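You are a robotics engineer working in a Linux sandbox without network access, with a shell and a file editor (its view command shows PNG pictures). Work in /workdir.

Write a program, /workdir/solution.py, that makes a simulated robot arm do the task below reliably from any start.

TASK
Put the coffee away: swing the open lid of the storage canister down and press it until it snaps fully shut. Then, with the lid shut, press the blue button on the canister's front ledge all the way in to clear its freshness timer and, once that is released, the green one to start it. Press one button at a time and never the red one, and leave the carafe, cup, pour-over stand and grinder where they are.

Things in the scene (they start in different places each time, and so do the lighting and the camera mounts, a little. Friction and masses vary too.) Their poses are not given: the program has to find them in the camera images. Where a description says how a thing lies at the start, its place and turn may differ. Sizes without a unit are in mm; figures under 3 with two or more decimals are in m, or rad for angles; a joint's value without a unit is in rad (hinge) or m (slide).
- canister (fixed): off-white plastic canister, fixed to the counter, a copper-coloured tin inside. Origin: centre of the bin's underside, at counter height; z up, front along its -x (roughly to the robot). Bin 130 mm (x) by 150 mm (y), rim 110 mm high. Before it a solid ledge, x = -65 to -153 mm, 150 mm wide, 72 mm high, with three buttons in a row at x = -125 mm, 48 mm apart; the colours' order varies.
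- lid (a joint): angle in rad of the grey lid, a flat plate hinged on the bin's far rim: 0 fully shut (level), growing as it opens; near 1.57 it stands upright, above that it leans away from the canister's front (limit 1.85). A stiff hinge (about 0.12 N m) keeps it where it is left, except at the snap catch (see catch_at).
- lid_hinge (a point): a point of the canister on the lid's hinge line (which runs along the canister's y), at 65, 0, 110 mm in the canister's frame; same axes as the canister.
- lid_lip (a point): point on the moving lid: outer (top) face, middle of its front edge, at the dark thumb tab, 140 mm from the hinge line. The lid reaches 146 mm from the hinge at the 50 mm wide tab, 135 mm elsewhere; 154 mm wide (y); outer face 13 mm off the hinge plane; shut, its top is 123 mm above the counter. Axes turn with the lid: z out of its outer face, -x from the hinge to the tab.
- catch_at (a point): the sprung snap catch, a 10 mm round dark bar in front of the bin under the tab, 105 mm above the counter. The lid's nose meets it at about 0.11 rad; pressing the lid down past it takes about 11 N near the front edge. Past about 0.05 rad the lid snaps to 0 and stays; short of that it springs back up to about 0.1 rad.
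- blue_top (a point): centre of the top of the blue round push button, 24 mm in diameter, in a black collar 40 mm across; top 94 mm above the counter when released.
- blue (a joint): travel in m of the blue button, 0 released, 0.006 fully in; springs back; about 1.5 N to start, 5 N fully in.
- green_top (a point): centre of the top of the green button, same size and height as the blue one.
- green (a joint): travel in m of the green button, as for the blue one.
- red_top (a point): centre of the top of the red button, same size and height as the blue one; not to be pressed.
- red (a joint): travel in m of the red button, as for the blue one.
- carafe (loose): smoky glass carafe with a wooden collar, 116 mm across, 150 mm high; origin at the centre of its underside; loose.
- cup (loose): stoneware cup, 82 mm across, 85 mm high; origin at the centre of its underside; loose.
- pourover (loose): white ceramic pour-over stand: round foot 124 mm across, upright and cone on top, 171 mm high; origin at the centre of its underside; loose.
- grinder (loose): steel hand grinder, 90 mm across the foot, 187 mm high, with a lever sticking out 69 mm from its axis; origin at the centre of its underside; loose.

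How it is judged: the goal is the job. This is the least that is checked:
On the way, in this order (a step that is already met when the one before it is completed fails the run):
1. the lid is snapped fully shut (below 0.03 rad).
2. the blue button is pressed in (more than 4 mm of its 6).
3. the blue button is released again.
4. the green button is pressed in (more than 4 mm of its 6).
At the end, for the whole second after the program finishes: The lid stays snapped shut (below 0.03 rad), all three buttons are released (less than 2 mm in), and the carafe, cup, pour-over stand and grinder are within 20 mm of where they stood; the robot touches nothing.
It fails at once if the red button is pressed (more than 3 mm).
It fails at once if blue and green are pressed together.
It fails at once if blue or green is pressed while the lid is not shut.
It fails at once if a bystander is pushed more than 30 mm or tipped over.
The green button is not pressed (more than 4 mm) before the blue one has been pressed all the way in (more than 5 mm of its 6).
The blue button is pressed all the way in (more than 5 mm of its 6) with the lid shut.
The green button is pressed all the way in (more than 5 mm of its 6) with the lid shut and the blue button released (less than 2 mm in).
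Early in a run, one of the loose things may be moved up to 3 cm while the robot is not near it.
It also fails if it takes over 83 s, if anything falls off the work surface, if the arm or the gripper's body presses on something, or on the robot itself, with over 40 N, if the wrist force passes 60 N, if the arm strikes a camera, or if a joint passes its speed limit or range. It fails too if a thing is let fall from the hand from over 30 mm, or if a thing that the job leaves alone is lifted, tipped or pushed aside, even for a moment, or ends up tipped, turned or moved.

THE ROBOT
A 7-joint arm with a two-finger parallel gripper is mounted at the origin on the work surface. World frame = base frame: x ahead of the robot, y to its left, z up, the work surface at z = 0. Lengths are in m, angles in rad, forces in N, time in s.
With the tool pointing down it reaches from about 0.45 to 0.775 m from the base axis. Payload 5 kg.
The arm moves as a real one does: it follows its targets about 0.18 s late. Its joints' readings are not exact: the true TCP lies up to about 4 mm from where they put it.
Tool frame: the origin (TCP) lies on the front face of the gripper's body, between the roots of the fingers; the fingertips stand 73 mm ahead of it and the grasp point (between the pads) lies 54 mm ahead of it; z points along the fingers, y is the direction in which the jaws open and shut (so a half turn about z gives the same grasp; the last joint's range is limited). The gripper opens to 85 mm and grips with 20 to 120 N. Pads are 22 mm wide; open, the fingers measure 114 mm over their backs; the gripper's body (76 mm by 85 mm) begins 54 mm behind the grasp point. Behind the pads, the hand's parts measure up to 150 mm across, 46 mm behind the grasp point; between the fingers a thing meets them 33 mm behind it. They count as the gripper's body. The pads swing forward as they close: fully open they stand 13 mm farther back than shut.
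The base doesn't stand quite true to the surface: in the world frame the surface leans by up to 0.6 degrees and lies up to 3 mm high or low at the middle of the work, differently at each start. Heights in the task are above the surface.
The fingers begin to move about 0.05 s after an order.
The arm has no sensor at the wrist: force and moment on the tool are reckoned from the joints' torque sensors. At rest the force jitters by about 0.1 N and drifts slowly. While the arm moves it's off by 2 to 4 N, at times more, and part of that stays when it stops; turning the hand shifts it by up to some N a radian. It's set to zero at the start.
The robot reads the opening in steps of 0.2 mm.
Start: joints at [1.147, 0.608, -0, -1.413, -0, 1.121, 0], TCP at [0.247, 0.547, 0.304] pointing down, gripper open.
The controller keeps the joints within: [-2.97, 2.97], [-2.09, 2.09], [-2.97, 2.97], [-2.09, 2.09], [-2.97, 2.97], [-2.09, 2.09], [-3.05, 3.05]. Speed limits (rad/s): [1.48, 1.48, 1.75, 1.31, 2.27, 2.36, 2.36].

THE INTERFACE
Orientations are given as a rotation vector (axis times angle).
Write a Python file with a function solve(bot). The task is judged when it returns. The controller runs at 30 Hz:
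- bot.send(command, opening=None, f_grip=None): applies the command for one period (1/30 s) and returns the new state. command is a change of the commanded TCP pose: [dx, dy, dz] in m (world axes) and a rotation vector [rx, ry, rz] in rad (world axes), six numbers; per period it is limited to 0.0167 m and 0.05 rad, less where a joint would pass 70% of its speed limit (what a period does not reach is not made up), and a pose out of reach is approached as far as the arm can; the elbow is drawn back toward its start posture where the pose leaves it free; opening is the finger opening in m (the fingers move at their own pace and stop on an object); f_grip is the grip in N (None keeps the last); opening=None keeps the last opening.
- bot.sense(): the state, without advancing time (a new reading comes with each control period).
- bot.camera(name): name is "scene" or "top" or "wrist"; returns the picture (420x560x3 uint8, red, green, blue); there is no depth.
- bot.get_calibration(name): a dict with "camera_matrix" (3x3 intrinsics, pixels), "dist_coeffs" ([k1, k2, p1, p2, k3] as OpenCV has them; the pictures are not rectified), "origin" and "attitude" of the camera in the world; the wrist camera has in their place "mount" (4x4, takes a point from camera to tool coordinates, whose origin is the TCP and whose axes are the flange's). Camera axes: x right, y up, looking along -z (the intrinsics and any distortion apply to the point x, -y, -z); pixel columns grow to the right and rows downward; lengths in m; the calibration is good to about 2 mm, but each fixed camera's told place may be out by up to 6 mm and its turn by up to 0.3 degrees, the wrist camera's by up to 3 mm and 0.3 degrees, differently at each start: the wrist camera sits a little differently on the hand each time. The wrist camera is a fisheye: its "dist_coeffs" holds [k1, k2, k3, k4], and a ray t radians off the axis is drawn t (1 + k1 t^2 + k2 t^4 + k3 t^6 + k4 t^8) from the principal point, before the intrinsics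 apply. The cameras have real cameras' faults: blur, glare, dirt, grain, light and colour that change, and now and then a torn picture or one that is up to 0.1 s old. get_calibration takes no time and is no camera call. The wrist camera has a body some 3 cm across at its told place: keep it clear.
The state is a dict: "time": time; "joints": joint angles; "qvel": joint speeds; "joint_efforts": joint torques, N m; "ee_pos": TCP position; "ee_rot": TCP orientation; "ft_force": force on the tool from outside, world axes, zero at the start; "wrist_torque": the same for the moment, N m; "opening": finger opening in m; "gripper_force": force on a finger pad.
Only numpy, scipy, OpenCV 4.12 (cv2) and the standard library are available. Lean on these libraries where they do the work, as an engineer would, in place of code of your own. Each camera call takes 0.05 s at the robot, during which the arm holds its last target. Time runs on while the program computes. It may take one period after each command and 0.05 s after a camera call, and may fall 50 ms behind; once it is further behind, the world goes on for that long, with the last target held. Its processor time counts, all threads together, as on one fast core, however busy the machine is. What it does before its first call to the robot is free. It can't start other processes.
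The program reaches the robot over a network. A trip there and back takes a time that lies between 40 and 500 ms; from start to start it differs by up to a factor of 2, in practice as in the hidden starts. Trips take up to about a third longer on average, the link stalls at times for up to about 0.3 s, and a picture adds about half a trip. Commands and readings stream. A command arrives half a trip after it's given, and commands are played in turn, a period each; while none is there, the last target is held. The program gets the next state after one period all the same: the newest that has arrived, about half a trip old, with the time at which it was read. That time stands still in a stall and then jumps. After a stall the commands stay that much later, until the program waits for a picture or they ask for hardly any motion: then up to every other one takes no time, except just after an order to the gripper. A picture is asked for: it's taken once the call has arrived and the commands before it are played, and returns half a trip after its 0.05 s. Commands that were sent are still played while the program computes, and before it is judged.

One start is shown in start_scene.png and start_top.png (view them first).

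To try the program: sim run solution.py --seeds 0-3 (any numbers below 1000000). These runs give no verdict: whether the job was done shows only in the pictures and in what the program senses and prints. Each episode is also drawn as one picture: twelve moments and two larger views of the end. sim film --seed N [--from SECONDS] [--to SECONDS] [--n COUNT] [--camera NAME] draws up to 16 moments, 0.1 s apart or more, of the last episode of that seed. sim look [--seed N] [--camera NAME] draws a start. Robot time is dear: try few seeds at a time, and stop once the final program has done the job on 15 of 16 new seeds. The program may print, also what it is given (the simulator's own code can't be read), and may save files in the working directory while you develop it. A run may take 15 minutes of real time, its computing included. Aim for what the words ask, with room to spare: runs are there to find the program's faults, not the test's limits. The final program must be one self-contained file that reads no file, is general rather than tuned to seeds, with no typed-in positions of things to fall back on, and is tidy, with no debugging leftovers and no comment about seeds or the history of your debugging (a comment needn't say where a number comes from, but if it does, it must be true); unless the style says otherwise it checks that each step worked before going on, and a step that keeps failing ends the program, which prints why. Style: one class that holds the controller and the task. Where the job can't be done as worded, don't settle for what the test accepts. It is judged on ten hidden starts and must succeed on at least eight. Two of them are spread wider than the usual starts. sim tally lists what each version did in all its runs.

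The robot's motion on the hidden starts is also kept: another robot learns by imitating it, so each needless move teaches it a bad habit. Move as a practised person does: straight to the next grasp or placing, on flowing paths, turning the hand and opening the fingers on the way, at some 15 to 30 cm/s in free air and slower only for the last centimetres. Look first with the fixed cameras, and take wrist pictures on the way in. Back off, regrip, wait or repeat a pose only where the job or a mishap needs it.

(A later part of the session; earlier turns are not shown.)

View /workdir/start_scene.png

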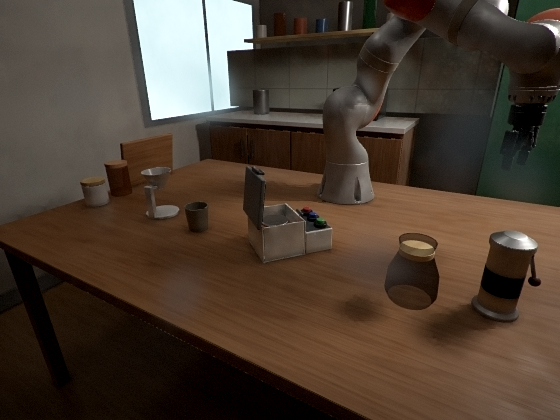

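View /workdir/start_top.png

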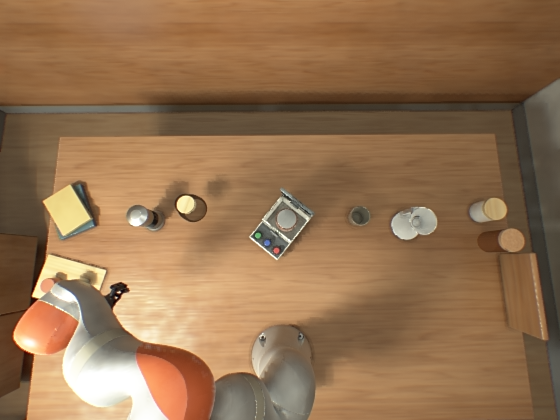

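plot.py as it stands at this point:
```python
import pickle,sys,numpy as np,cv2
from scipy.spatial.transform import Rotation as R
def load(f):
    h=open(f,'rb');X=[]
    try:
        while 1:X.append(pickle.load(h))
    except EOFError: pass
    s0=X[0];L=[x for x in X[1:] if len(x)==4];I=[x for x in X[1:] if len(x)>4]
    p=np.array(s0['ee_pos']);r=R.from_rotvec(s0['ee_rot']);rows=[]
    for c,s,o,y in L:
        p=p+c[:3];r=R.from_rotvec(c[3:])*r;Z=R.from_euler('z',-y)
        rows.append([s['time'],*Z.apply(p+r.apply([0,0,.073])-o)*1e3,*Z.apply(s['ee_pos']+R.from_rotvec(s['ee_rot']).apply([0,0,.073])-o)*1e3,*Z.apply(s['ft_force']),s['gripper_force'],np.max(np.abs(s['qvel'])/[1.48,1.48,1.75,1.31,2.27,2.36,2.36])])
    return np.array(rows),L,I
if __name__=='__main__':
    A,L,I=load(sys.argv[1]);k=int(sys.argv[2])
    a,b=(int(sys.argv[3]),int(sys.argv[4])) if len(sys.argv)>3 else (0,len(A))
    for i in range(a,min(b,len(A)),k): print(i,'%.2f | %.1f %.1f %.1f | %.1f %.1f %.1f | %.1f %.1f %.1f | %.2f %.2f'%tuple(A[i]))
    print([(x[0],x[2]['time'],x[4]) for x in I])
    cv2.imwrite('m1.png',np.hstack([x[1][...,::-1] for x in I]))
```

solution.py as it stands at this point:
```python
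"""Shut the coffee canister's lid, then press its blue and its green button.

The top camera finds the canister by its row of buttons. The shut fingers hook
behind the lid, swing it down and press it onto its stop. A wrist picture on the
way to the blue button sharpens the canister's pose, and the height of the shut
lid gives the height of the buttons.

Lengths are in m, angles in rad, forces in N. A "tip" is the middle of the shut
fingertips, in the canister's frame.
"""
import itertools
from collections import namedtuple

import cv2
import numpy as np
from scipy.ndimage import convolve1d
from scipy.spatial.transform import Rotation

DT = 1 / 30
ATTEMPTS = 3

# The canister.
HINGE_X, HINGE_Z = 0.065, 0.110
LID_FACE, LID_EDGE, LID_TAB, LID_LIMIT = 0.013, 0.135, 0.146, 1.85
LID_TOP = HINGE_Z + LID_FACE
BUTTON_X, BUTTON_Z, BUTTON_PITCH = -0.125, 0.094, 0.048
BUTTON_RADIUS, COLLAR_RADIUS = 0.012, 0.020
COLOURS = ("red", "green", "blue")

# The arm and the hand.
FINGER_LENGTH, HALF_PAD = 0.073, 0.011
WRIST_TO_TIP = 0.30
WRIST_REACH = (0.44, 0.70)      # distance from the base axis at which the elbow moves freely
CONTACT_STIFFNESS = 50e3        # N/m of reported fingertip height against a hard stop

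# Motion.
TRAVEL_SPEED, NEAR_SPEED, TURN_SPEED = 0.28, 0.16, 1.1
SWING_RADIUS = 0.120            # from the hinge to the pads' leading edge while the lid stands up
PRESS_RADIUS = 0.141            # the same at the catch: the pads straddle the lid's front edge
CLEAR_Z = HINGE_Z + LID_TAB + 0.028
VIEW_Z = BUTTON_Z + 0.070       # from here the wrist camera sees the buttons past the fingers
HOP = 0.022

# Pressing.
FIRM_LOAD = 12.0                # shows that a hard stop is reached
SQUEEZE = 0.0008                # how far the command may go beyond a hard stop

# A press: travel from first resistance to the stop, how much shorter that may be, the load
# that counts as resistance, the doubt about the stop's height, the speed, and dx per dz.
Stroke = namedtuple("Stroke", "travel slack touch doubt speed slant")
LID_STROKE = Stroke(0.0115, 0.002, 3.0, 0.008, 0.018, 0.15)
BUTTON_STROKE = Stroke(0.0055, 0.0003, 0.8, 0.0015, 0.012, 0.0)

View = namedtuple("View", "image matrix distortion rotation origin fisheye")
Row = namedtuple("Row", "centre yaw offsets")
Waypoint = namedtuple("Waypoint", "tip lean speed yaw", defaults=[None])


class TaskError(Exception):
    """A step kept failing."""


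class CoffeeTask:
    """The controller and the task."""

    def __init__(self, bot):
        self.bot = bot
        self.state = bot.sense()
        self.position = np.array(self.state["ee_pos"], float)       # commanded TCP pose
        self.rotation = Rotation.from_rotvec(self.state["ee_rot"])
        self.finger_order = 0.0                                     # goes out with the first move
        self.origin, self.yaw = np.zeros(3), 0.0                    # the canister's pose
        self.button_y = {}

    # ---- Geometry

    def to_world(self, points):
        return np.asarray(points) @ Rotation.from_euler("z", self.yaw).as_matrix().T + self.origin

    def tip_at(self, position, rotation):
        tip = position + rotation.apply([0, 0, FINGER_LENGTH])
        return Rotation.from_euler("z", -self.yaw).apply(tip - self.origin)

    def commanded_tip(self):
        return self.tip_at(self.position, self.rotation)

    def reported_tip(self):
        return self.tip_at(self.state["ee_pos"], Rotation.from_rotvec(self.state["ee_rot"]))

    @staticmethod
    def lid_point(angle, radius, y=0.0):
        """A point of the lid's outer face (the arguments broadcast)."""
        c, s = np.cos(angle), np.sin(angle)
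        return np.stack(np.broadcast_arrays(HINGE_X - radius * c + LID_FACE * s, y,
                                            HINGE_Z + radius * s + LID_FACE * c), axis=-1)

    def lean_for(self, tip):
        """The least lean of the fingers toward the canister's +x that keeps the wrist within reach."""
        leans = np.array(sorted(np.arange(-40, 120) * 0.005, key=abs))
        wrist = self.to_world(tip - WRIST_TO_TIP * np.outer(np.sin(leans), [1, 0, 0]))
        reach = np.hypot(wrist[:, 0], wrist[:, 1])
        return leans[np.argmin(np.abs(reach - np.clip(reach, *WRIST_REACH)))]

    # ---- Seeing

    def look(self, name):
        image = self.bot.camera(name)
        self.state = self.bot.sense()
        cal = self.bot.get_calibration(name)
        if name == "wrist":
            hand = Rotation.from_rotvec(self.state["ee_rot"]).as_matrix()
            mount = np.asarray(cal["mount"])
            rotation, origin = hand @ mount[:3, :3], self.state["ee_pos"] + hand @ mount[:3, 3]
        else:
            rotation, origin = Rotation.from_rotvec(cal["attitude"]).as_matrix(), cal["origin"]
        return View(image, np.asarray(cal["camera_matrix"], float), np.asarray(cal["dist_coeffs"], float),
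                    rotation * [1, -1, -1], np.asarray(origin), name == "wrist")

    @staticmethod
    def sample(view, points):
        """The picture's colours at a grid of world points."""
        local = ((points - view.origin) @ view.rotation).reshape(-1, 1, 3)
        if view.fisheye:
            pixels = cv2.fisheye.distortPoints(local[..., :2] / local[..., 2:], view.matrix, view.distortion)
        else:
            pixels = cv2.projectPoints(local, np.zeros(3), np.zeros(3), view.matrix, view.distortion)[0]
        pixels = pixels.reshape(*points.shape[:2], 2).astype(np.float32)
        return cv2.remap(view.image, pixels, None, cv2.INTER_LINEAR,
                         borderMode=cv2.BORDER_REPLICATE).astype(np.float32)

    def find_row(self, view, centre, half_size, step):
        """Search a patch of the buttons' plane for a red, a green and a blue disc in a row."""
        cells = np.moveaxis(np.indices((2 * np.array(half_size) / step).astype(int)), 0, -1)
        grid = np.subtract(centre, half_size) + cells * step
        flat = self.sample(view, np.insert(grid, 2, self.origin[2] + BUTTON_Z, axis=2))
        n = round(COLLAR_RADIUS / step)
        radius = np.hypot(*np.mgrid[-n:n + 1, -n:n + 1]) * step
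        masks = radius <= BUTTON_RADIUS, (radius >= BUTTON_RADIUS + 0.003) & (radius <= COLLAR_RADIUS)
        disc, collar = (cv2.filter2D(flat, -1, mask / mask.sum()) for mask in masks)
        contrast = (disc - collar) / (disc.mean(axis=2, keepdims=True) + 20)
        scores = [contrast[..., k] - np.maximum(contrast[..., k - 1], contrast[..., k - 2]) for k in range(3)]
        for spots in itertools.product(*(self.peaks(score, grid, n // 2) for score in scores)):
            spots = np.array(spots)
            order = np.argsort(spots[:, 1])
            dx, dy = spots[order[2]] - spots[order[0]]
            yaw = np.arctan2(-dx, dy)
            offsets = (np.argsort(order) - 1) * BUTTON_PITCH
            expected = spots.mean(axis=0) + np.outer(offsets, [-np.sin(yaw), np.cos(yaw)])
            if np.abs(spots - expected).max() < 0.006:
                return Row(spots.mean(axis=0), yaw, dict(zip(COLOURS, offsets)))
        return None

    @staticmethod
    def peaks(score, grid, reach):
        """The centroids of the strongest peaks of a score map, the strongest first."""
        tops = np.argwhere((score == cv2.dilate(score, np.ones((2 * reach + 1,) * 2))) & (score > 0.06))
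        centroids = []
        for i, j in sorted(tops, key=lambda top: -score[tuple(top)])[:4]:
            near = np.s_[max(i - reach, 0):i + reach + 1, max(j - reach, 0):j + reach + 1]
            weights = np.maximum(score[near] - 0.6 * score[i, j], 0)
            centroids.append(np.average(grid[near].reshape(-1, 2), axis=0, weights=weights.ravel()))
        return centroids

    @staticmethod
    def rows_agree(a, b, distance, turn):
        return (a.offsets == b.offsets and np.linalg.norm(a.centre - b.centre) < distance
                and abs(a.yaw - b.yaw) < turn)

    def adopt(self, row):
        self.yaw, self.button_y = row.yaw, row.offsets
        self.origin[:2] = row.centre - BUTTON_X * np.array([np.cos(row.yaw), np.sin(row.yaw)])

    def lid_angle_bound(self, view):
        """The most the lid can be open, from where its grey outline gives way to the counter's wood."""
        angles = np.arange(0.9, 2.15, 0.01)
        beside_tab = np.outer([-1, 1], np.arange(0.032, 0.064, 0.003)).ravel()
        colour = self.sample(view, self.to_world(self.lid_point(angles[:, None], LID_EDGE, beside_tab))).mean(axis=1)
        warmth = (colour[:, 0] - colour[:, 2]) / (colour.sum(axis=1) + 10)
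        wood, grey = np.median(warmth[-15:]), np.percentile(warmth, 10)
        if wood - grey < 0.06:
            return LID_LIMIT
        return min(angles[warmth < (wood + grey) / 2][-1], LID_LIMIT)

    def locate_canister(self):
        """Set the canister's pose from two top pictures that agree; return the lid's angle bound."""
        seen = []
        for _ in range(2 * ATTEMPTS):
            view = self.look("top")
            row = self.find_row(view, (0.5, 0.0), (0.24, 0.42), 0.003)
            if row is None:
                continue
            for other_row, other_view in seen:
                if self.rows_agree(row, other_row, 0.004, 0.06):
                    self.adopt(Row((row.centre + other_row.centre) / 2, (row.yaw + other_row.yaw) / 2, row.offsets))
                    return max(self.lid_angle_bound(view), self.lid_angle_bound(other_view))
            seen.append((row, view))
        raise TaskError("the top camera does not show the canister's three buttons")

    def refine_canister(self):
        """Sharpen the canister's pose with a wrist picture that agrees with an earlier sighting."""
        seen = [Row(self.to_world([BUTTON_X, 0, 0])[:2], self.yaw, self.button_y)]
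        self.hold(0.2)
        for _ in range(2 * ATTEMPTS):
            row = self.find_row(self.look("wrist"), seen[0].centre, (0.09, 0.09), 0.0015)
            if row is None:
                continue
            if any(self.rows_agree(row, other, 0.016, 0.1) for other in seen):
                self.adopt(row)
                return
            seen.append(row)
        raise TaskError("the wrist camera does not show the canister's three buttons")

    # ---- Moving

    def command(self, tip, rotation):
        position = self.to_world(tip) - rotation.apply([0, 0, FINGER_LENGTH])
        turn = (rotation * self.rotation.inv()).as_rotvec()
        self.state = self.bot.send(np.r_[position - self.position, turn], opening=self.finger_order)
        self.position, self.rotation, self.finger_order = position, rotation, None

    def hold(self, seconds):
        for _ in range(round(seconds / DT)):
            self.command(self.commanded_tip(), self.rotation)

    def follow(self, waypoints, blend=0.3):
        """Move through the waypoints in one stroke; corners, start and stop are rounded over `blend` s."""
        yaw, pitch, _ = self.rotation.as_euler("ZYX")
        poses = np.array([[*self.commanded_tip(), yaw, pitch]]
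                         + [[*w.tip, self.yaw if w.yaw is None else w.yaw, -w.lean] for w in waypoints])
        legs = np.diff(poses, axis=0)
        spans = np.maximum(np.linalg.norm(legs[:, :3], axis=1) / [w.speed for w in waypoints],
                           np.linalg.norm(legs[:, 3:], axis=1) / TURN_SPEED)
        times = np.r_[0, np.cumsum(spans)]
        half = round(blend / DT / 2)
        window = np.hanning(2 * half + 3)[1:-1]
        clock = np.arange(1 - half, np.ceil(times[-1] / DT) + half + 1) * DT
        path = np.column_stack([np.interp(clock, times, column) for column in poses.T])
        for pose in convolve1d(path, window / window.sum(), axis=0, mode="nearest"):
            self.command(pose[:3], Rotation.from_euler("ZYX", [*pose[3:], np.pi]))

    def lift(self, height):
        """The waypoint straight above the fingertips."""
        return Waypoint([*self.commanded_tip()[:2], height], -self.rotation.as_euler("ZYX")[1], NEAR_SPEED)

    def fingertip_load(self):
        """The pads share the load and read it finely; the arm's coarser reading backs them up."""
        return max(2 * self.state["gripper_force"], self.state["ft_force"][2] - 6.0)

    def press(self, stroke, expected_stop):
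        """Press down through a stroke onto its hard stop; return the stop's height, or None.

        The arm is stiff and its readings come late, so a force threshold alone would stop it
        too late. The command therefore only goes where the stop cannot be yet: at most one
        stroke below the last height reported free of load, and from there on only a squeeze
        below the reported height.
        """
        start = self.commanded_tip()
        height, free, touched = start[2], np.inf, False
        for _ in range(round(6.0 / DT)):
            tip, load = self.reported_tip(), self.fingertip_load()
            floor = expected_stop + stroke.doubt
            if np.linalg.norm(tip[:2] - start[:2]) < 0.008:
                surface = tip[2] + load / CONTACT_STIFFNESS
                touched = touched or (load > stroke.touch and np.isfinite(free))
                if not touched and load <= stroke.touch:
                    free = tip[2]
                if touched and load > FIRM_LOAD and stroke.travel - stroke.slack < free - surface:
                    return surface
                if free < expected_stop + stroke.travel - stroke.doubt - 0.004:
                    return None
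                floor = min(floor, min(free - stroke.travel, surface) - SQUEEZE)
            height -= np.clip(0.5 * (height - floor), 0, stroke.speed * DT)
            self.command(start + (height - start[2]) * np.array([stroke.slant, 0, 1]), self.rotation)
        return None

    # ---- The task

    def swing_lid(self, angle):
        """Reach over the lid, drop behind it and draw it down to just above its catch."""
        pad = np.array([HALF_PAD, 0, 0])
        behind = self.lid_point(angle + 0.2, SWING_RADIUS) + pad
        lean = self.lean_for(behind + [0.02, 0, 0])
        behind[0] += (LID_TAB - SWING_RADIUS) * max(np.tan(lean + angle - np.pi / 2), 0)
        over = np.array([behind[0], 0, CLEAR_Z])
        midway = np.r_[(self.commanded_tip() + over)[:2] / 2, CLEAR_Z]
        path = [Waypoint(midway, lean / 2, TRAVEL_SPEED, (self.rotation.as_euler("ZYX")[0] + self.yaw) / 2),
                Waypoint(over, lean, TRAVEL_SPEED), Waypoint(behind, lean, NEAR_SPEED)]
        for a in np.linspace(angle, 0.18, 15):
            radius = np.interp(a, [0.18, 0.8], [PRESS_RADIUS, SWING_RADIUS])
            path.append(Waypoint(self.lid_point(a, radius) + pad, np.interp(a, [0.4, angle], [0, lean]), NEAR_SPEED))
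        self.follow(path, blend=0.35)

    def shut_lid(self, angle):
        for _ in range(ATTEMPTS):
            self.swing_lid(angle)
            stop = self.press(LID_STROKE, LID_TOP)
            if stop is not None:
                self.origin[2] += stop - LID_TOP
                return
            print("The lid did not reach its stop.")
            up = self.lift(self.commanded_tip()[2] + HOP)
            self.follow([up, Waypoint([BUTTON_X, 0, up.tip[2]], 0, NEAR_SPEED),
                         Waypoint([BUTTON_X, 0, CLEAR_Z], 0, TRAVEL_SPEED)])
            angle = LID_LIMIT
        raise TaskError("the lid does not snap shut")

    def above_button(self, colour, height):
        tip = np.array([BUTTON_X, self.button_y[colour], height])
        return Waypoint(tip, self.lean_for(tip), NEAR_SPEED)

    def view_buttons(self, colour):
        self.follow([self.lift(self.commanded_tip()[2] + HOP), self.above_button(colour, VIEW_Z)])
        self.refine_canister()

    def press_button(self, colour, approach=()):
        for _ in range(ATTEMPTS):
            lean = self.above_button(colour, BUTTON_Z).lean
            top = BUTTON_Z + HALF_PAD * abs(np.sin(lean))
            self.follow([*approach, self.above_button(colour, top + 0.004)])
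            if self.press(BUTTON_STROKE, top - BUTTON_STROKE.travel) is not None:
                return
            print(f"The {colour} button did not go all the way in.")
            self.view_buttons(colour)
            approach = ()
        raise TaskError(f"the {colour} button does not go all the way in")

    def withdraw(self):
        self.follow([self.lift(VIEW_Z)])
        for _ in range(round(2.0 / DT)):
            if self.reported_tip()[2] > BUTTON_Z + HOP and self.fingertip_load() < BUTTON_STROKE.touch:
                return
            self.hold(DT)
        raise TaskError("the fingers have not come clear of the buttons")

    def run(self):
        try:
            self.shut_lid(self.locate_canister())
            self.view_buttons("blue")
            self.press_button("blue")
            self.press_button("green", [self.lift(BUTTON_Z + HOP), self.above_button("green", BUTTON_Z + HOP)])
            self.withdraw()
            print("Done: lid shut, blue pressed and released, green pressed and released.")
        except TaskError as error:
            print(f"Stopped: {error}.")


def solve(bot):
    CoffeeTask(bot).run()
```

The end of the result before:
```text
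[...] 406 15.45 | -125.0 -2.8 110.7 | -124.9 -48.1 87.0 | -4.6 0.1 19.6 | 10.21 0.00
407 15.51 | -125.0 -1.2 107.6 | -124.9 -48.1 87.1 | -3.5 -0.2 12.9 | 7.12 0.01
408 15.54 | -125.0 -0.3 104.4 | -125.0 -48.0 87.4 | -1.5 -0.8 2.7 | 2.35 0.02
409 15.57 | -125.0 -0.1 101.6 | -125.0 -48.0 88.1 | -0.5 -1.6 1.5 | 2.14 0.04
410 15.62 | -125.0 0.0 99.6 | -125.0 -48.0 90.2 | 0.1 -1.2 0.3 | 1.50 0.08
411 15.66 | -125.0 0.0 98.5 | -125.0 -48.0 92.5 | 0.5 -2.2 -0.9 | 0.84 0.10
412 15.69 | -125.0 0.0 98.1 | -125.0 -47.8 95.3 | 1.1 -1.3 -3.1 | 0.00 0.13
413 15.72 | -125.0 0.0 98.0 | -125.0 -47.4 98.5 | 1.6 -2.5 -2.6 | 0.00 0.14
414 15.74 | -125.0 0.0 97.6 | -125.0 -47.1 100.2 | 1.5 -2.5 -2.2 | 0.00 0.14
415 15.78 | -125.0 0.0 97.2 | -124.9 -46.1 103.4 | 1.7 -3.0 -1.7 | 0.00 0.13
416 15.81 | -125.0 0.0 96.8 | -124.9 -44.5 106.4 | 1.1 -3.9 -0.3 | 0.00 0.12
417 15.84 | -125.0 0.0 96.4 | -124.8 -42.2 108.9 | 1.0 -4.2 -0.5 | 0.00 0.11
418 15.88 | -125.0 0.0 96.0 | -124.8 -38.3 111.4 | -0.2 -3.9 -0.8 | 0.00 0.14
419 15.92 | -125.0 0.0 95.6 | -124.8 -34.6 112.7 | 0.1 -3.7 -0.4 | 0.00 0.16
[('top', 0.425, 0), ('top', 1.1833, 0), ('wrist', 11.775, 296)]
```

```bash
cd /workdir; python3 - <<'E'
s=open('solution.py').read()
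a=s.index("# Pressing.");b=s.index("View = ")
s=s[:a]+'''# Pressing.
SQUEEZE = 0.0011                # how far the command may go beyond a hard stop

# A press: the travel from first resistance to the hard stop and how much shorter it may prove,
# the loads that show resistance and the stop, the doubt about the stop's height, speed, dx per dz.
Stroke = namedtuple("Stroke", "travel slack touch firm doubt speed slant")
LID_STROKE = Stroke(travel=0.0137, slack=0.0015, touch=3.0, firm=15.0, doubt=0.009, speed=0.020, slant=0.15)
BUTTON_STROKE = Stroke(travel=0.006, slack=0.0005, touch=0.8, firm=7.5, doubt=0.0016, speed=0.011, slant=0.0)

'''+s[b:]
a=s.index("        start = self.commanded_tip()\n        height");b=s.index("            height -= np.clip")
s=s[:a]+'''        start = self.commanded_tip()
        height, free, touched = start[2], np.inf, False
        for _ in range(round(6.0 / DT)):
            tip, load = self.reported_tip(), self.fingertip_load()
            surface = tip[2] + load / CONTACT_STIFFNESS
            if not touched and np.linalg.norm(tip[:2] - start[:2]) < 0.008:
                if load <= stroke.touch:
                    free = tip[2]
                else:
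                    touched = np.isfinite(free)
            if touched and load > stroke.firm and free - surface > stroke.travel - stroke.slack:
                return surface
            if free < expected_stop + stroke.travel - stroke.doubt - 0.004:
                return None
            floor = min(free - stroke.travel, surface if touched else expected_stop + stroke.doubt) - SQUEEZE
'''+s[b:]
open('solution.py','w').write(s)
E
cat > summ.py <<'E'
from plot import *
for f in sys.argv[1:]:
    A,L,I=load(f); F=2*A[:,10]
    on=np.r_[False,F>1.3,False].astype(int); a=np.nonzero(np.diff(on)==1)[0]; b=np.nonzero(np.diff(on)==-1)[0]
    print(f,' | '.join('t%.1f+%.1f z%.1f-%.1f F%.0f'%(A[i,0],A[j-1,0]-A[i,0],A[i,6],A[i:j,6].min(),F[i:j].max()) for i,j in zip(a,b) if F[i:j].max()>2))
E
cat solution.py wrap.txt > dev.py; sim run dev.py --seeds 5,40,7,39 | tee o.txt; python3 summ.py $(grep -o 'd/r.*pkl' o.txt)
```

```text
seed 5: ran (16.65 s, 0.17 s of it while the program computed)
  peaks (forces smoothed over 0.04 s; joint_speed as a share of its limit): {'wrist_N': 23.32, 'joint_speed': 0.51}
  printed:
    d/r0.39508.pkl
    pose [544.8  49. ] -26.3
    press 141 214 exp 123.0 122.1
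    pose [549.   49.9] -24.8
    press 266 308 exp 88.0 88.4
    press 334 377 exp 88.0 88.8
    Done: lid shut, blue pressed and released, green pressed and released.
seed 40: ran (18.23 s, 0.18 s of it while the program computed)
  peaks (forces smoothed over 0.04 s; joint_speed as a share of its limit): {'wrist_N': 24.39, 'joint_speed': 0.55}
  printed:
    d/r0.41110.pkl
    pose [516.2  42. ] -51.5
    press 148 216 exp 123.0 124.4
    pose [528.5  46.8] -50.7
    press 268 318 exp 88.0 88.1
    press 344 399 exp 88.0 87.8
    Done: lid shut, blue pressed and released, green pressed and released.
seed 7: ran (16.36 s, 0.16 s of it while the program computed)
  peaks (forces smoothed over 0.04 s; joint_speed as a share of its limit): {'wrist_N': 26.3, 'joint_speed': 0.43}
  printed:
    d/r0.37562.pkl
    pose [397.7 188.3] -1.7
    press 116 171 exp 123.0 125.1
    pose [397.4 189.8] -3.2
    press 226 277 exp 88.8 87.8
    press 303 359 exp 88.0 87.9
    Done: lid shut, blue pressed and released, green pressed and released.
seed 39: ran (18.09 s, 0.28 s of it while the program computed)
  peaks (forces smoothed over 0.04 s; joint_speed as a share of its limit): {'wrist_N': 27.62, 'joint_speed': 0.54}
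  printed:
    d/r0.39232.pkl
    pose [462.2 -72.3] -9.5
    press 154 221 exp 123.0 123.0
    pose [464.3 -71.1] -8.2
    press 273 320 exp 88.0 87.8
    press 346 402 exp 88.0 87.4
    Done: lid shut, blue pressed and released, green pressed and released.
seed 5 drawn, picture: /workdir/pics/film_9_5.png
seed 7 drawn, picture: /workdir/pics/film_9_7.png
seed 39 drawn, picture: /workdir/pics/film_9_39.png
seed 40 drawn, picture: /workdir/pics/film_9_40.png
4 run
d/r0.39508.pkl t7.0+0.5 z135.5-125.2 F26 | t7.7+1.1 z122.1-121.7 F21 | t11.4+1.2 z94.3-88.0 F20 | t13.7+1.2 z94.4-88.4 F17
d/r0.41110.pkl t7.5+0.5 z137.8-127.8 F27 | t8.3+1.0 z124.4-122.5 F22 | t12.2+1.4 z93.9-87.6 F24 | t14.8+1.5 z93.0-87.4 F17
d/r0.37562.pkl t6.2+0.5 z138.8-128.9 F25 | t6.9+0.7 z125.1-122.4 F26 | t10.4+1.5 z93.8-87.5 F17 | t13.1+1.4 z93.8-87.3 F26
d/r0.39232.pkl t5.6+0.2 z225.9-225.9 F2 | t7.7+0.4 z136.5-128.8 F28 | t8.4+1.0 z123.1-122.5 F23 | t12.2+1.2 z93.7-87.3 F23 | t14.8+1.4 z93.2-86.9 F24
```

View /workdir/pics/film_9_40.png

```bash
cd /workdir; sim film --seed 5 --from 3.8 --to 7 --n 16 --camera scene; python3 - <<'E'
from plot import *
ims=[]
for f in ['0.39508','0.41110','0.37562','0.39232']:
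    A,L,I=load(f'd/r{f}.pkl'); ims.append(I[-1][1][...,::-1]); print(len(I),np.abs(I[-1][2]['qvel']).max())
cv2.imwrite('m1.png',np.vstack([np.hstack(ims[:2]),np.hstack(ims[2:])]))
E
cp m1.png m2.png; python3 plot.py d/r0.39232.pkl 3 90 320
```

View /workdir/m2.png

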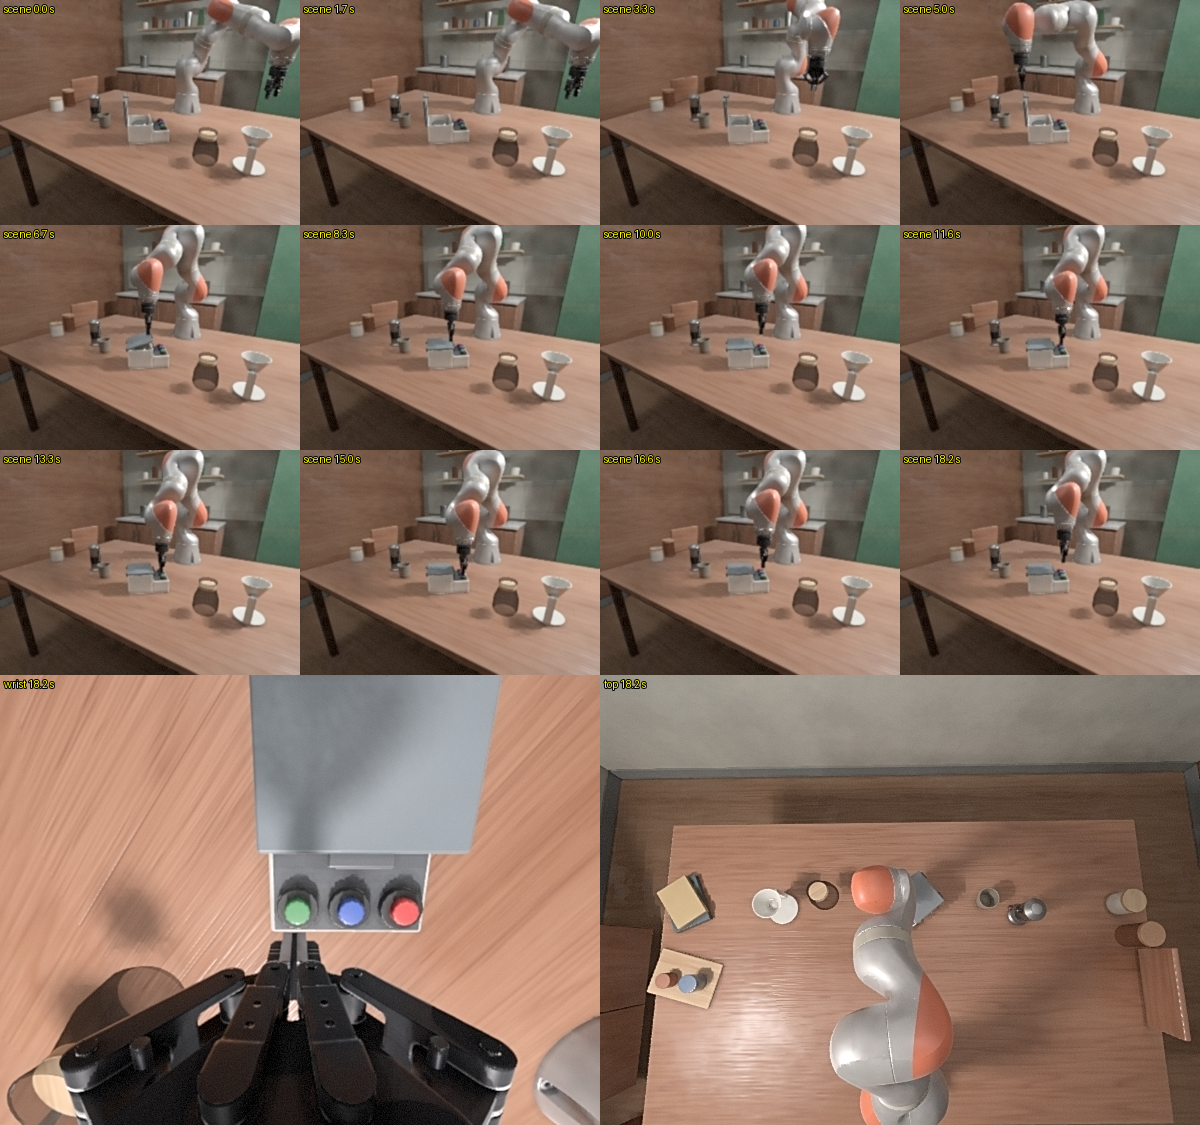

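```text
picture: /workdir/pics/part_2_5.png
3 0.0041924525822945435
3 0.003861362946003156
3 0.007210035681959416
3 0.00784151913682175
90 4.42 | 125.1 13.3 282.6 | 12.5 126.2 284.1 | -0.5 0.1 0.2 | 0.00 0.33
93 4.50 | 135.9 2.6 275.3 | 27.8 111.0 284.2 | -0.9 1.3 -0.4 | 0.00 0.38
96 4.58 | 138.5 0.1 261.3 | 43.9 95.1 284.2 | -0.9 1.7 -0.4 | 0.00 0.42
99 4.74 | 138.5 -0.0 245.4 | 75.1 64.2 284.3 | 0.1 1.6 0.3 | 0.00 0.49
102 4.81 | 137.6 -0.0 230.6 | 88.4 51.0 284.3 | -0.1 1.6 0.0 | 0.00 0.52
105 4.91 | 131.5 -0.0 222.6 | 107.7 31.8 283.8 | -0.1 -0.2 1.0 | 0.00 0.52
108 5.05 | 118.8 0.0 223.4 | 128.3 10.8 277.8 | 0.2 -1.5 0.5 | 0.00 0.22
111 5.08 | 103.4 -0.0 227.0 | 130.5 8.4 275.6 | 1.1 -1.1 0.8 | 0.00 0.17
114 5.17 | 87.6 -0.0 229.5 | 135.8 2.9 264.0 | 0.6 -1.1 1.5 | 0.00 0.11
117 5.28 | 71.7 -0.0 229.9 | 137.6 0.9 249.6 | 1.4 -1.0 0.4 | 0.00 0.12
120 5.44 | 55.9 -0.0 228.3 | 133.8 0.1 229.3 | 2.9 -0.3 -0.1 | 0.00 0.28
123 5.53 | 40.4 0.0 224.6 | 125.8 -0.0 225.3 | 3.1 0.2 0.7 | 0.00 0.37
126 5.63 | 25.6 0.0 218.9 | 113.2 -0.1 225.9 | 2.6 0.9 -1.2 | 1.23 0.38
129 5.72 | 11.4 0.0 211.6 | 100.0 -0.1 228.0 | 2.7 -0.2 1.9 | 0.88 0.36
132 5.83 | -2.4 0.0 203.6 | 84.6 -0.1 229.4 | 2.8 -0.5 1.1 | 0.65 0.35
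135 5.94 | -16.0 -0.0 195.2 | 66.3 -0.2 228.9 | 3.0 -0.4 0.7 | 0.59 0.35
138 5.97 | -28.8 0.0 185.7 | 61.1 -0.2 228.3 | 2.8 -0.7 1.6 | 0.56 0.35
141 6.04 | -40.3 -0.0 174.7 | 50.9 -0.2 226.5 | 1.3 -1.7 0.1 | 0.47 0.31
144 6.23 | -50.4 -0.0 162.7 | 26.1 -0.1 218.2 | 3.0 0.1 0.6 | 0.42 0.30
147 6.32 | -57.4 -0.0 152.7 | 14.7 -0.1 212.6 | 1.9 0.1 0.4 | 0.39 0.31
150 6.42 | -60.1 0.0 148.5 | 0.9 -0.1 205.0 | 2.0 0.5 0.7 | 0.35 0.30
153 6.54 | -60.4 -0.0 148.0 | -15.8 -0.0 194.4 | 2.7 0.0 2.2 | 0.32 0.29
156 6.62 | -60.7 0.0 146.0 | -26.3 -0.0 186.4 | 2.0 -0.1 2.0 | 0.29 0.29
159 6.71 | -61.0 -0.0 144.0 | -36.0 -0.0 177.5 | 2.6 0.1 1.3 | 0.26 0.28
162 6.84 | -61.3 -0.0 142.0 | -49.2 -0.0 162.7 | 1.2 0.5 0.6 | 0.21 0.23
165 6.90 | -61.6 -0.0 140.0 | -53.4 -0.0 157.4 | 1.3 -0.6 0.0 | 0.18 0.17
168 7.00 | -61.9 -0.0 138.0 | -57.8 -0.0 151.6 | 1.1 0.1 0.5 | 0.13 0.08
171 7.14 | -62.2 0.0 136.0 | -59.9 -0.0 148.1 | 0.8 -0.4 1.1 | 0.14 0.03
174 7.24 | -62.5 -0.0 134.0 | -60.5 -0.0 146.0 | 1.4 0.4 0.9 | 0.14 0.02
177 7.29 | -62.8 -0.0 132.0 | -60.7 -0.0 145.1 | 1.1 0.2 1.2 | 0.16 0.02
180 7.39 | -63.1 -0.0 130.0 | -61.1 -0.0 143.1 | 0.5 0.7 1.4 | 0.21 0.02
183 7.52 | -63.4 -0.0 128.0 | -61.5 -0.0 140.6 | 0.0 0.3 1.6 | 0.22 0.02
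186 7.64 | -63.7 -0.0 126.0 | -61.9 -0.0 138.1 | -0.2 0.8 1.3 | 0.21 0.02
189 7.69 | -64.0 -0.0 124.0 | -62.0 0.0 137.1 | -0.2 0.8 0.6 | 0.21 0.02
192 7.79 | -64.2 -0.0 122.6 | -62.2 0.0 135.5 | -4.4 0.8 28.3 | 13.81 0.02
195 7.92 | -64.2 -0.0 122.4 | -62.6 0.0 133.2 | -4.6 1.1 18.1 | 9.07 0.02
198 8.03 | -64.2 -0.0 122.3 | -63.0 0.0 130.6 | -2.4 0.9 10.8 | 5.24 0.02
201 8.12 | -64.2 -0.0 122.3 | -63.3 0.0 128.8 | -1.8 0.7 7.4 | 3.27 0.02
204 8.12 | -64.2 -0.0 122.3 | -63.3 0.0 128.8 | -1.8 0.7 7.4 | 3.27 0.02
207 8.34 | -64.2 -0.0 122.3 | -64.0 0.0 124.3 | 0.7 0.4 1.0 | 0.00 0.02
210 8.44 | -64.3 -0.0 122.3 | -64.2 -0.0 123.1 | 1.0 0.5 2.5 | 0.91 0.01
213 8.54 | -64.3 0.0 122.0 | -64.1 0.0 122.8 | -1.7 0.5 13.0 | 5.94 0.01
216 8.61 | -64.3 0.0 122.0 | -64.1 0.0 122.8 | -2.2 0.6 14.9 | 6.93 0.01
219 8.68 | -64.3 -0.0 121.9 | -64.1 0.0 122.7 | -2.6 0.4 16.1 | 7.44 0.01
222 8.83 | -64.3 -0.0 122.5 | -64.1 0.0 122.7 | -2.7 0.5 16.9 | 7.87 0.01
225 8.93 | -64.4 -0.0 128.9 | -64.1 -0.0 122.7 | -2.8 0.5 17.0 | 7.94 0.01
228 8.99 | -67.7 0.0 140.8 | -64.1 -0.0 122.7 | -2.8 0.4 17.0 | 7.96 0.01
231 9.09 | -79.0 -0.0 148.6 | -64.1 0.0 122.6 | -3.1 0.5 18.7 | 8.74 0.01
234 9.23 | -94.1 -0.0 153.8 | -64.1 0.0 122.5 | -3.9 0.6 22.9 | 10.91 0.01
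237 9.33 | -109.2 0.0 158.8 | -64.1 -0.0 122.5 | -4.1 0.5 24.3 | 11.59 0.01
240 9.44 | -121.0 0.0 162.7 | -64.1 0.0 122.6 | -3.5 0.4 20.2 | 9.71 0.01
243 9.53 | -124.9 0.0 164.0 | -64.3 0.0 123.9 | 0.8 0.3 -0.7 | 0.00 0.04
246 9.63 | -125.0 0.0 164.0 | -65.1 0.0 130.2 | 1.1 0.5 -1.8 | 0.00 0.12
249 9.73 | -125.0 0.0 164.0 | -69.5 0.0 139.2 | 1.7 0.1 -0.6 | 0.00 0.19
252 10.47 | -126.8 -1.5 163.9 | -126.6 -1.5 163.9 | 2.3 -0.3 -0.4 | 0.00 0.01
255 10.47 | -126.7 -1.4 160.1 | -126.6 -1.5 163.9 | 2.3 -0.3 -0.4 | 0.00 0.01
258 10.71 | -126.4 -1.1 147.9 | -126.8 -1.5 164.0 | 2.6 -0.1 -0.2 | 0.00 0.00
261 10.78 | -125.9 -0.8 132.0 | -126.8 -1.5 164.0 | 2.5 -0.1 -0.2 | 0.00 0.00
264 10.83 | -125.5 -0.4 116.1 | -126.8 -1.5 164.0 | 2.6 0.0 -0.3 | 0.00 0.00
267 10.93 | -125.1 -0.1 103.1 | -126.8 -1.5 164.0 | 2.6 -0.0 -0.1 | 0.00 0.00
270 11.03 | -125.0 -0.0 98.3 | -126.8 -1.5 163.5 | 2.3 -0.1 0.6 | 0.00 0.02
273 11.22 | -125.0 -0.0 97.6 | -126.4 -1.3 154.0 | 1.1 0.5 2.5 | 0.00 0.13
276 11.32 | -125.0 -0.0 96.5 | -126.0 -1.0 142.8 | 1.2 0.1 2.0 | 0.00 0.18
279 11.42 | -125.0 -0.0 95.4 | -125.6 -0.7 128.3 | 0.1 -0.7 -0.1 | 0.00 0.19
282 11.51 | -125.0 -0.0 94.3 | -125.3 -0.4 115.4 | 1.0 -0.4 -1.6 | 0.00 0.16
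285 11.61 | -125.0 -0.0 93.2 | -125.2 -0.2 105.9 | -0.0 -0.1 0.3 | 0.00 0.10
288 11.72 | -125.0 -0.0 92.1 | -125.1 -0.1 100.2 | 0.7 -0.4 0.4 | 0.00 0.04
291 11.82 | -125.0 -0.0 91.0 | -125.0 -0.0 97.9 | 1.0 -0.3 0.6 | 0.00 0.02
294 11.92 | -125.0 -0.0 89.9 | -125.0 -0.0 96.5 | 0.8 -0.2 0.7 | 0.00 0.02
297 12.03 | -125.0 -0.0 88.8 | -125.0 -0.0 95.2 | 1.4 -0.2 1.0 | 0.00 0.02
300 12.12 | -125.0 -0.0 87.7 | -125.0 -0.0 94.0 | 1.1 -0.5 0.8 | 0.00 0.02
303 12.23 | -125.0 -0.0 87.1 | -125.0 0.0 92.9 | 0.8 -0.4 2.3 | 0.90 0.01
306 12.33 | -125.0 -0.0 87.0 | -125.0 0.0 91.8 | 0.6 -0.6 2.7 | 1.21 0.01
309 12.43 | -125.0 -0.0 86.9 | -125.0 0.0 90.9 | 0.2 -0.3 3.2 | 1.49 0.01
312 12.51 | -125.0 -0.0 86.9 | -125.0 0.0 90.0 | -0.1 -0.0 3.8 | 1.75 0.01
315 12.62 | -125.0 -0.0 86.9 | -125.0 0.0 88.7 | 0.1 0.4 4.4 | 2.11 0.01
318 12.72 | -125.0 -0.0 86.9 | -124.9 0.0 87.8 | 0.3 0.6 4.9 | 2.37 0.01
[('top', 0.45, 0), ('top', 1.25, 0), ('wrist', 10.475, 252)]
```

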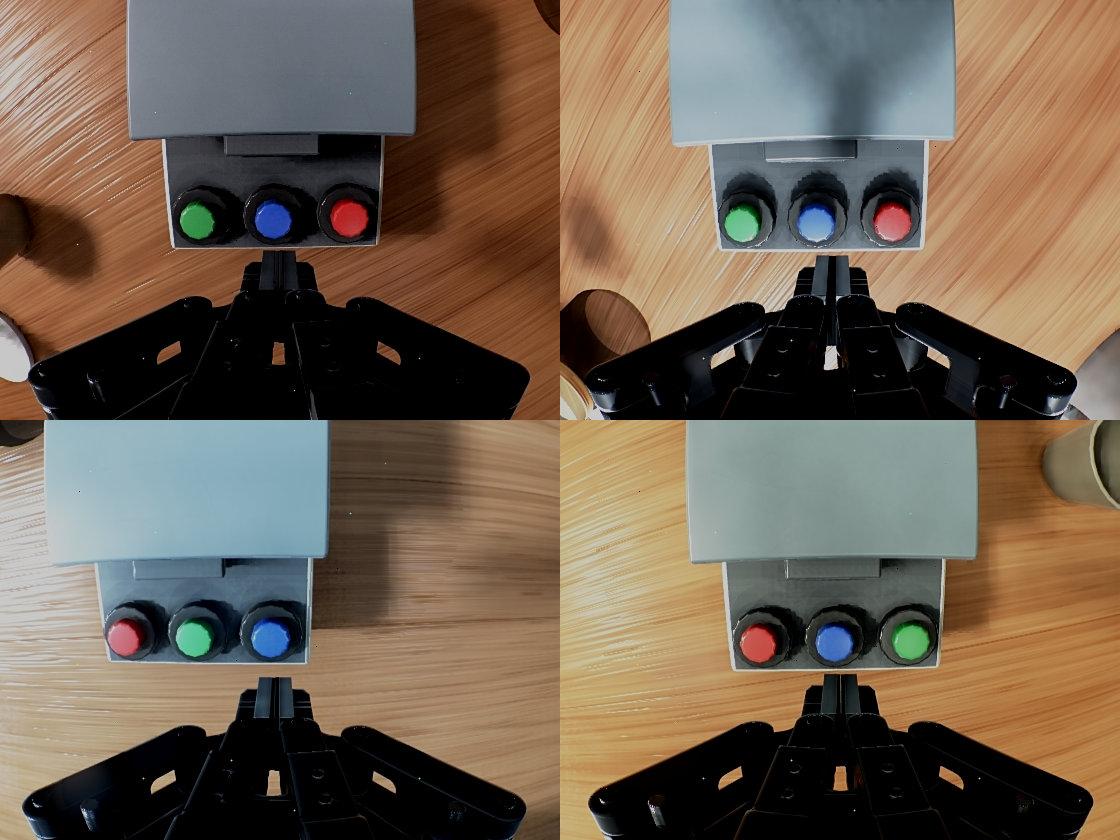

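```bash
cd /workdir; python3 - <<'E'
s=open('solution.py').read()
def rep(a,b):
    global s
    assert s.count(a)==1,a
    s=s.replace(a,b)
rep('''WRIST_TO_TIP = 0.30
WRIST_REACH = (0.44, 0.70)      # distance from the base axis at which the elbow moves freely
''','''SHOULDER_Z, UPPER_ARM, FOREARM, WRIST_TO_TIP = 0.36, 0.42, 0.40, 0.30
WRIST_REACH = (0.44, 0.72)      # the wrist's comfortable distances from the base axis
LEAN_RANGE = (-0.2, 0.4)
''')
rep("TRAVEL_SPEED, NEAR_SPEED, TURN_SPEED = 0.28, 0.16, 1.1\n","TRAVEL_SPEED, NEAR_SPEED = 0.28, 0.16\nTURN_SPEED, ELBOW_SPEED = 1.1, 0.72     # below the rates at which the controller clips commands\n")
rep("PRESS_RADIUS = 0.141 ","PRESS_RADIUS = 0.142 ")
rep("travel=0.0137, slack=0.0015","travel=0.0134, slack=0.003")
rep("slack=0.0005","slack=0.0008")
rep("sorted(np.arange(-40, 120) * 0.005, key=abs)","sorted(np.linspace(*LEAN_RANGE, 121), key=abs)")
rep('''    # ---- Seeing
''','''    @staticmethod
    def hand_rotation(yaw, lean):
        return Rotation.from_euler("ZYX", np.stack(np.broadcast_arrays(yaw, -lean, np.pi), axis=-1))

    def elbow_angles(self, poses):
        """The elbow's bend at each pose (tip, yaw, lean)."""
        fingers = self.hand_rotation(*poses[:, 3:].T).apply([0, 0, WRIST_TO_TIP])
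        span = np.linalg.norm(self.to_world(poses[:, :3]) - fingers - [0, 0, SHOULDER_Z], axis=1)
        return np.arccos(np.clip((span ** 2 - UPPER_ARM ** 2 - FOREARM ** 2) / (2 * UPPER_ARM * FOREARM), -1, 1))

    # ---- Seeing
''')
a=s.index("        poses = np.array([[*self.commanded_tip()");b=s.index("        times = np.r_")
s=s[:a]+'''        corners = np.array([[*self.commanded_tip(), yaw, -pitch]]
                           + [[*w.tip, self.yaw if w.yaw is None else w.yaw, w.lean] for w in waypoints])
        pieces = 10
        poses = np.vstack([np.linspace(a, b, pieces, endpoint=False) for a, b in zip(corners, corners[1:])]
                          + [corners[-1]])
        legs = np.diff(poses, axis=0)
        spans = np.max([np.linalg.norm(legs[:, :3], axis=1) / np.repeat([w.speed for w in waypoints], pieces),
                        np.linalg.norm(legs[:, 3:], axis=1) / TURN_SPEED,
                        np.abs(np.diff(self.elbow_angles(poses))) / ELBOW_SPEED], axis=0)
'''+s[b:]
rep('Rotation.from_euler("ZYX", [*pose[3:], np.pi]))','self.hand_rotation(*pose[3:]))')
rep('[2] - 6.0)','[2] - 10.0)')
a=s.index("    def press(self");b=s.index("    # ---- The task")
s=s[:a]+'''    def press(self, name, stroke, expected_stop):
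        """Press down through a stroke onto its hard stop; return the stop's height, or None on a miss.

        The arm is stiff and its readings come late, so a force threshold alone would stop it
        too late. The command is therefore kept within a squeeze of the highest place where the
        stop can be: one stroke below the last height reported free of load, or the reported
        height itself once that is lower.
        """
        start = self.commanded_tip()
        height, free, touched = start[2], np.inf, False
        for _ in range(round(8.0 / DT)):
            tip, load = self.reported_tip(), self.fingertip_load()
            surface = tip[2] + load / CONTACT_STIFFNESS
            if not touched and np.linalg.norm(tip[:2] - start[:2]) < 0.008:
                if load <= stroke.touch:
                    free = tip[2]
                else:
                    touched = np.isfinite(free)
            if touched:
                caught_up = surface - height < 2 * SQUEEZE
                if caught_up and load > stroke.firm and free - surface > stroke.travel - stroke.slack:
                    return surface
                stop = min(free - stroke.travel, surface)
            elif free < expected_stop + stroke.travel - stroke.doubt - 0.004:
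                return None
            else:
                stop = np.clip(free - stroke.travel, expected_stop - stroke.doubt, expected_stop + stroke.doubt)
            height -= np.clip(0.5 * (height - (stop - SQUEEZE)), 0, stroke.speed * DT)
            self.command(start + (height - start[2]) * np.array([stroke.slant, 0, 1]), self.rotation)
        self.follow([self.lift(height + HOP)])
        raise TaskError(f"the {name} jams before the end of its travel")

'''+s[b:]
rep('''        behind = self.lid_point(angle + 0.2, SWING_RADIUS) + pad
''','''        behind = self.lid_point(angle, SWING_RADIUS) + pad + [0.025, 0, 0]
''')
rep('''        behind[0] += (LID_TAB - SWING_RADIUS) * max(np.tan(lean + angle - np.pi / 2), 0)
''','''        overhang = (LID_TAB - SWING_RADIUS) * np.tan(lean + angle - np.pi / 2)
        behind[0] += max(overhang, 0)
''')
rep("self.press(LID_STROKE, LID_TOP)",'self.press("lid", LID_STROKE, LID_TOP)')
rep("self.press(BUTTON_STROKE, top",'self.press(f"{colour} button", BUTTON_STROKE, top')
rep('"The lid did not reach its stop."','"The fingers missed the lid."')
rep('"the lid does not snap shut"','"the fingers keep missing the lid"')
rep('f"The {colour} button did not go all the way in."','f"The fingers missed the {colour} button."')
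rep('f"the {colour} button does not go all the way in"','f"the fingers keep missing the {colour} button"')
open('solution.py','w').write(s)
w=open('wrap.txt').read().replace("_press(s,st,e)","_press(s,nm,st,e)").replace("_pr(s,st,e)","_pr(s,nm,st,e)")
open('wrap.txt','w').write(w)
E
cat solution.py wrap.txt > dev.py; cat >> dev.py <<'E'
# fault injection: the first lid and blue presses report a miss without pressing
_p2=CoffeeTask.press; _done=set()
def _p3(s,nm,st,e):
    if nm!='green button' and nm not in _done: _done.add(nm); return None
    return _p2(s,nm,st,e)
CoffeeTask.press=_p3
CoffeeTask.lid_angle_bound=lambda s,v: LID_LIMIT
E
sim run dev.py --seeds 36 | tee o.txt; python3 summ.py $(grep -o 'd/r.*pkl' o.txt); python3 plot.py $(grep -o 'd/r.*pkl' o.txt) 6 40 200
cat solution.py wrap.txt > dev.py; sim run dev.py --seeds 43,34 | tee o.txt; python3 summ.py $(grep -o 'd/r.*pkl' o.txt); sim film --seed 43 --from 4.2 --to 7.2 --n 16 --camera scene
```

```text
seed 36: ran (18.86 s, 0.22 s of it while the program computed)
  peaks (forces smoothed over 0.04 s; joint_speed as a share of its limit): {'wrist_N': 31.7, 'joint_speed': 0.55}
  printed:
    d/r0.42233.pkl
    pose [536.6  16.2] -18.4
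    The fingers missed the lid.
    press 303 378 exp 123.0 124.4
    Stopped: the wrist camera does not show the canister's three buttons.
seed 36 drawn, picture: /workdir/pics/film_10_36.png
1 run
d/r0.42233.pkl t12.2+0.6 z138.2-127.3 F30 | t13.1+1.0 z124.5-122.6 F20
40 2.35 | -276.8 248.9 273.0 | -398.6 318.2 255.4 | -1.2 1.6 0.1 | 0.00 0.25
46 2.55 | -228.4 221.6 280.0 | -350.3 291.1 262.4 | -1.2 0.6 -1.0 | 0.00 0.26
52 2.75 | -179.8 194.2 283.9 | -302.0 263.9 269.3 | -2.0 0.8 -0.5 | 0.00 0.26
58 2.94 | -131.0 166.8 284.0 | -255.7 237.8 276.0 | -0.8 0.3 0.1 | 0.00 0.27
64 3.12 | -82.2 139.3 284.0 | -213.3 213.9 281.3 | -1.5 -0.2 -0.4 | 0.00 0.27
70 3.32 | -33.4 111.8 284.0 | -164.6 186.5 283.6 | -2.6 1.4 0.5 | 0.00 0.26
76 3.56 | 15.4 84.3 284.0 | -105.7 153.3 284.0 | -1.6 0.9 -0.5 | 0.00 0.26
82 3.77 | 64.1 56.9 284.0 | -54.8 124.7 284.1 | -3.6 1.4 0.3 | 0.00 0.31
88 3.92 | 111.3 30.3 284.0 | -18.2 104.0 284.1 | -2.4 0.7 -0.4 | 0.00 0.35
94 4.16 | 151.1 7.9 282.9 | 40.8 70.8 284.2 | -2.4 1.5 -0.2 | 0.00 0.44
100 4.32 | 165.0 0.0 262.6 | 79.2 49.2 284.2 | -3.9 1.5 -0.7 | 0.00 0.50
106 4.55 | 163.7 -0.0 232.2 | 131.0 19.9 284.0 | -2.2 0.9 -0.8 | 0.00 0.51
112 4.76 | 143.6 0.0 221.8 | 159.0 3.6 273.2 | -1.8 -0.2 1.1 | 0.00 0.14
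118 4.94 | 112.5 0.0 225.0 | 164.1 0.4 248.4 | -1.5 0.6 0.2 | 0.00 0.14
124 5.17 | 81.1 0.0 229.9 | 152.9 -0.1 225.8 | 0.0 -0.4 -1.2 | 0.00 0.43
130 5.26 | 49.5 -0.0 227.0 | 141.6 -0.1 223.5 | -1.0 0.6 -1.2 | 0.00 0.45
136 5.55 | 19.7 -0.0 216.1 | 97.9 0.0 227.8 | -3.0 0.1 -0.7 | 0.00 0.20
142 5.74 | -8.1 -0.0 200.2 | 78.1 -0.0 229.6 | -0.7 0.5 -1.2 | 0.00 0.15
148 5.97 | -33.9 -0.0 181.7 | 46.5 -0.0 225.3 | 0.5 1.3 -1.4 | 0.47 0.19
154 6.11 | -54.3 0.0 158.6 | 25.7 -0.0 217.8 | -1.6 0.3 1.0 | 0.42 0.19
160 6.36 | -61.3 -0.0 148.3 | -9.2 0.0 198.9 | 0.2 1.1 1.0 | 0.33 0.19
166 6.55 | -61.4 -0.0 152.1 | -33.4 0.0 180.7 | -1.2 0.8 0.2 | 0.27 0.22
172 6.72 | -72.1 -0.0 169.5 | -50.4 0.1 162.4 | -2.1 0.2 1.2 | 0.20 0.21
178 6.94 | -103.4 -0.0 170.2 | -60.1 0.0 149.9 | -1.0 0.4 0.2 | 0.13 0.04
184 7.13 | -124.4 -0.0 189.5 | -61.6 -0.0 153.9 | -1.9 0.4 -1.4 | 0.00 0.08
190 7.33 | -125.0 -0.0 244.4 | -73.3 0.0 167.0 | -0.6 0.3 -0.2 | 0.00 0.27
196 7.53 | -125.0 -0.0 282.5 | -100.0 0.1 170.3 | -0.8 0.4 -0.7 | 0.00 0.34
[('top', 0.3417, 0), ('top', 0.8917, 0), ('wrist', 15.1833, 412), ('wrist', 15.6333, 412), ('wrist', 16.0667, 412), ('wrist', 16.5, 412), ('wrist', 16.9917, 412), ('wrist', 17.4333, 412)]
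seed 43: ran (17.81 s, 0.17 s of it while the program computed)
  peaks (forces smoothed over 0.04 s; joint_speed as a share of its limit): {'wrist_N': 28.07, 'joint_speed': 0.54}
  printed:
    d/r0.41522.pkl
    pose [ 435. -121.] -3.9
    press 154 220 exp 123.0 125.5
    pose [ 441.5 -119.1] -2.1
    press 275 326 exp 88.0 87.8
    press 352 400 exp 88.0 87.9
    Done: lid shut, blue pressed and released, green pressed and released.
seed 34: ran (17.36 s, 0.14 s of it while the program computed)
  peaks (forces smoothed over 0.04 s; joint_speed as a share of its limit): {'wrist_N': 28.3, 'joint_speed': 0.41}
  printed:
    d/r0.39868.pkl
    pose [416.4 182.2] -3.1
    press 110 193 exp 123.0 120.8
    pose [415.1 190.3] -2.5
    press 244 293 exp 88.0 88.3
    press 319 368 exp 88.0 88.4
    Done: lid shut, blue pressed and released, green pressed and released.
seed 34 drawn, picture: /workdir/pics/film_12_34.png
seed 43 drawn, picture: /workdir/pics/film_12_43.png
2 run
d/r0.41522.pkl t5.6+0.1 z228.9-228.9 F4 | t7.5+0.4 z138.7-130.8 F24 | t8.2+1.0 z125.5-122.5 F24 | t12.1+1.3 z93.6-87.2 F28 | t14.6+1.3 z93.9-87.5 F23
d/r0.39868.pkl t6.5+0.7 z134.0-123.7 F30 | t7.4+1.2 z120.8-120.5 F23 | t11.4+1.4 z94.2-87.8 F25 | t13.9+1.3 z94.1-87.9 F28
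picture: /workdir/pics/part_3_43.png
```

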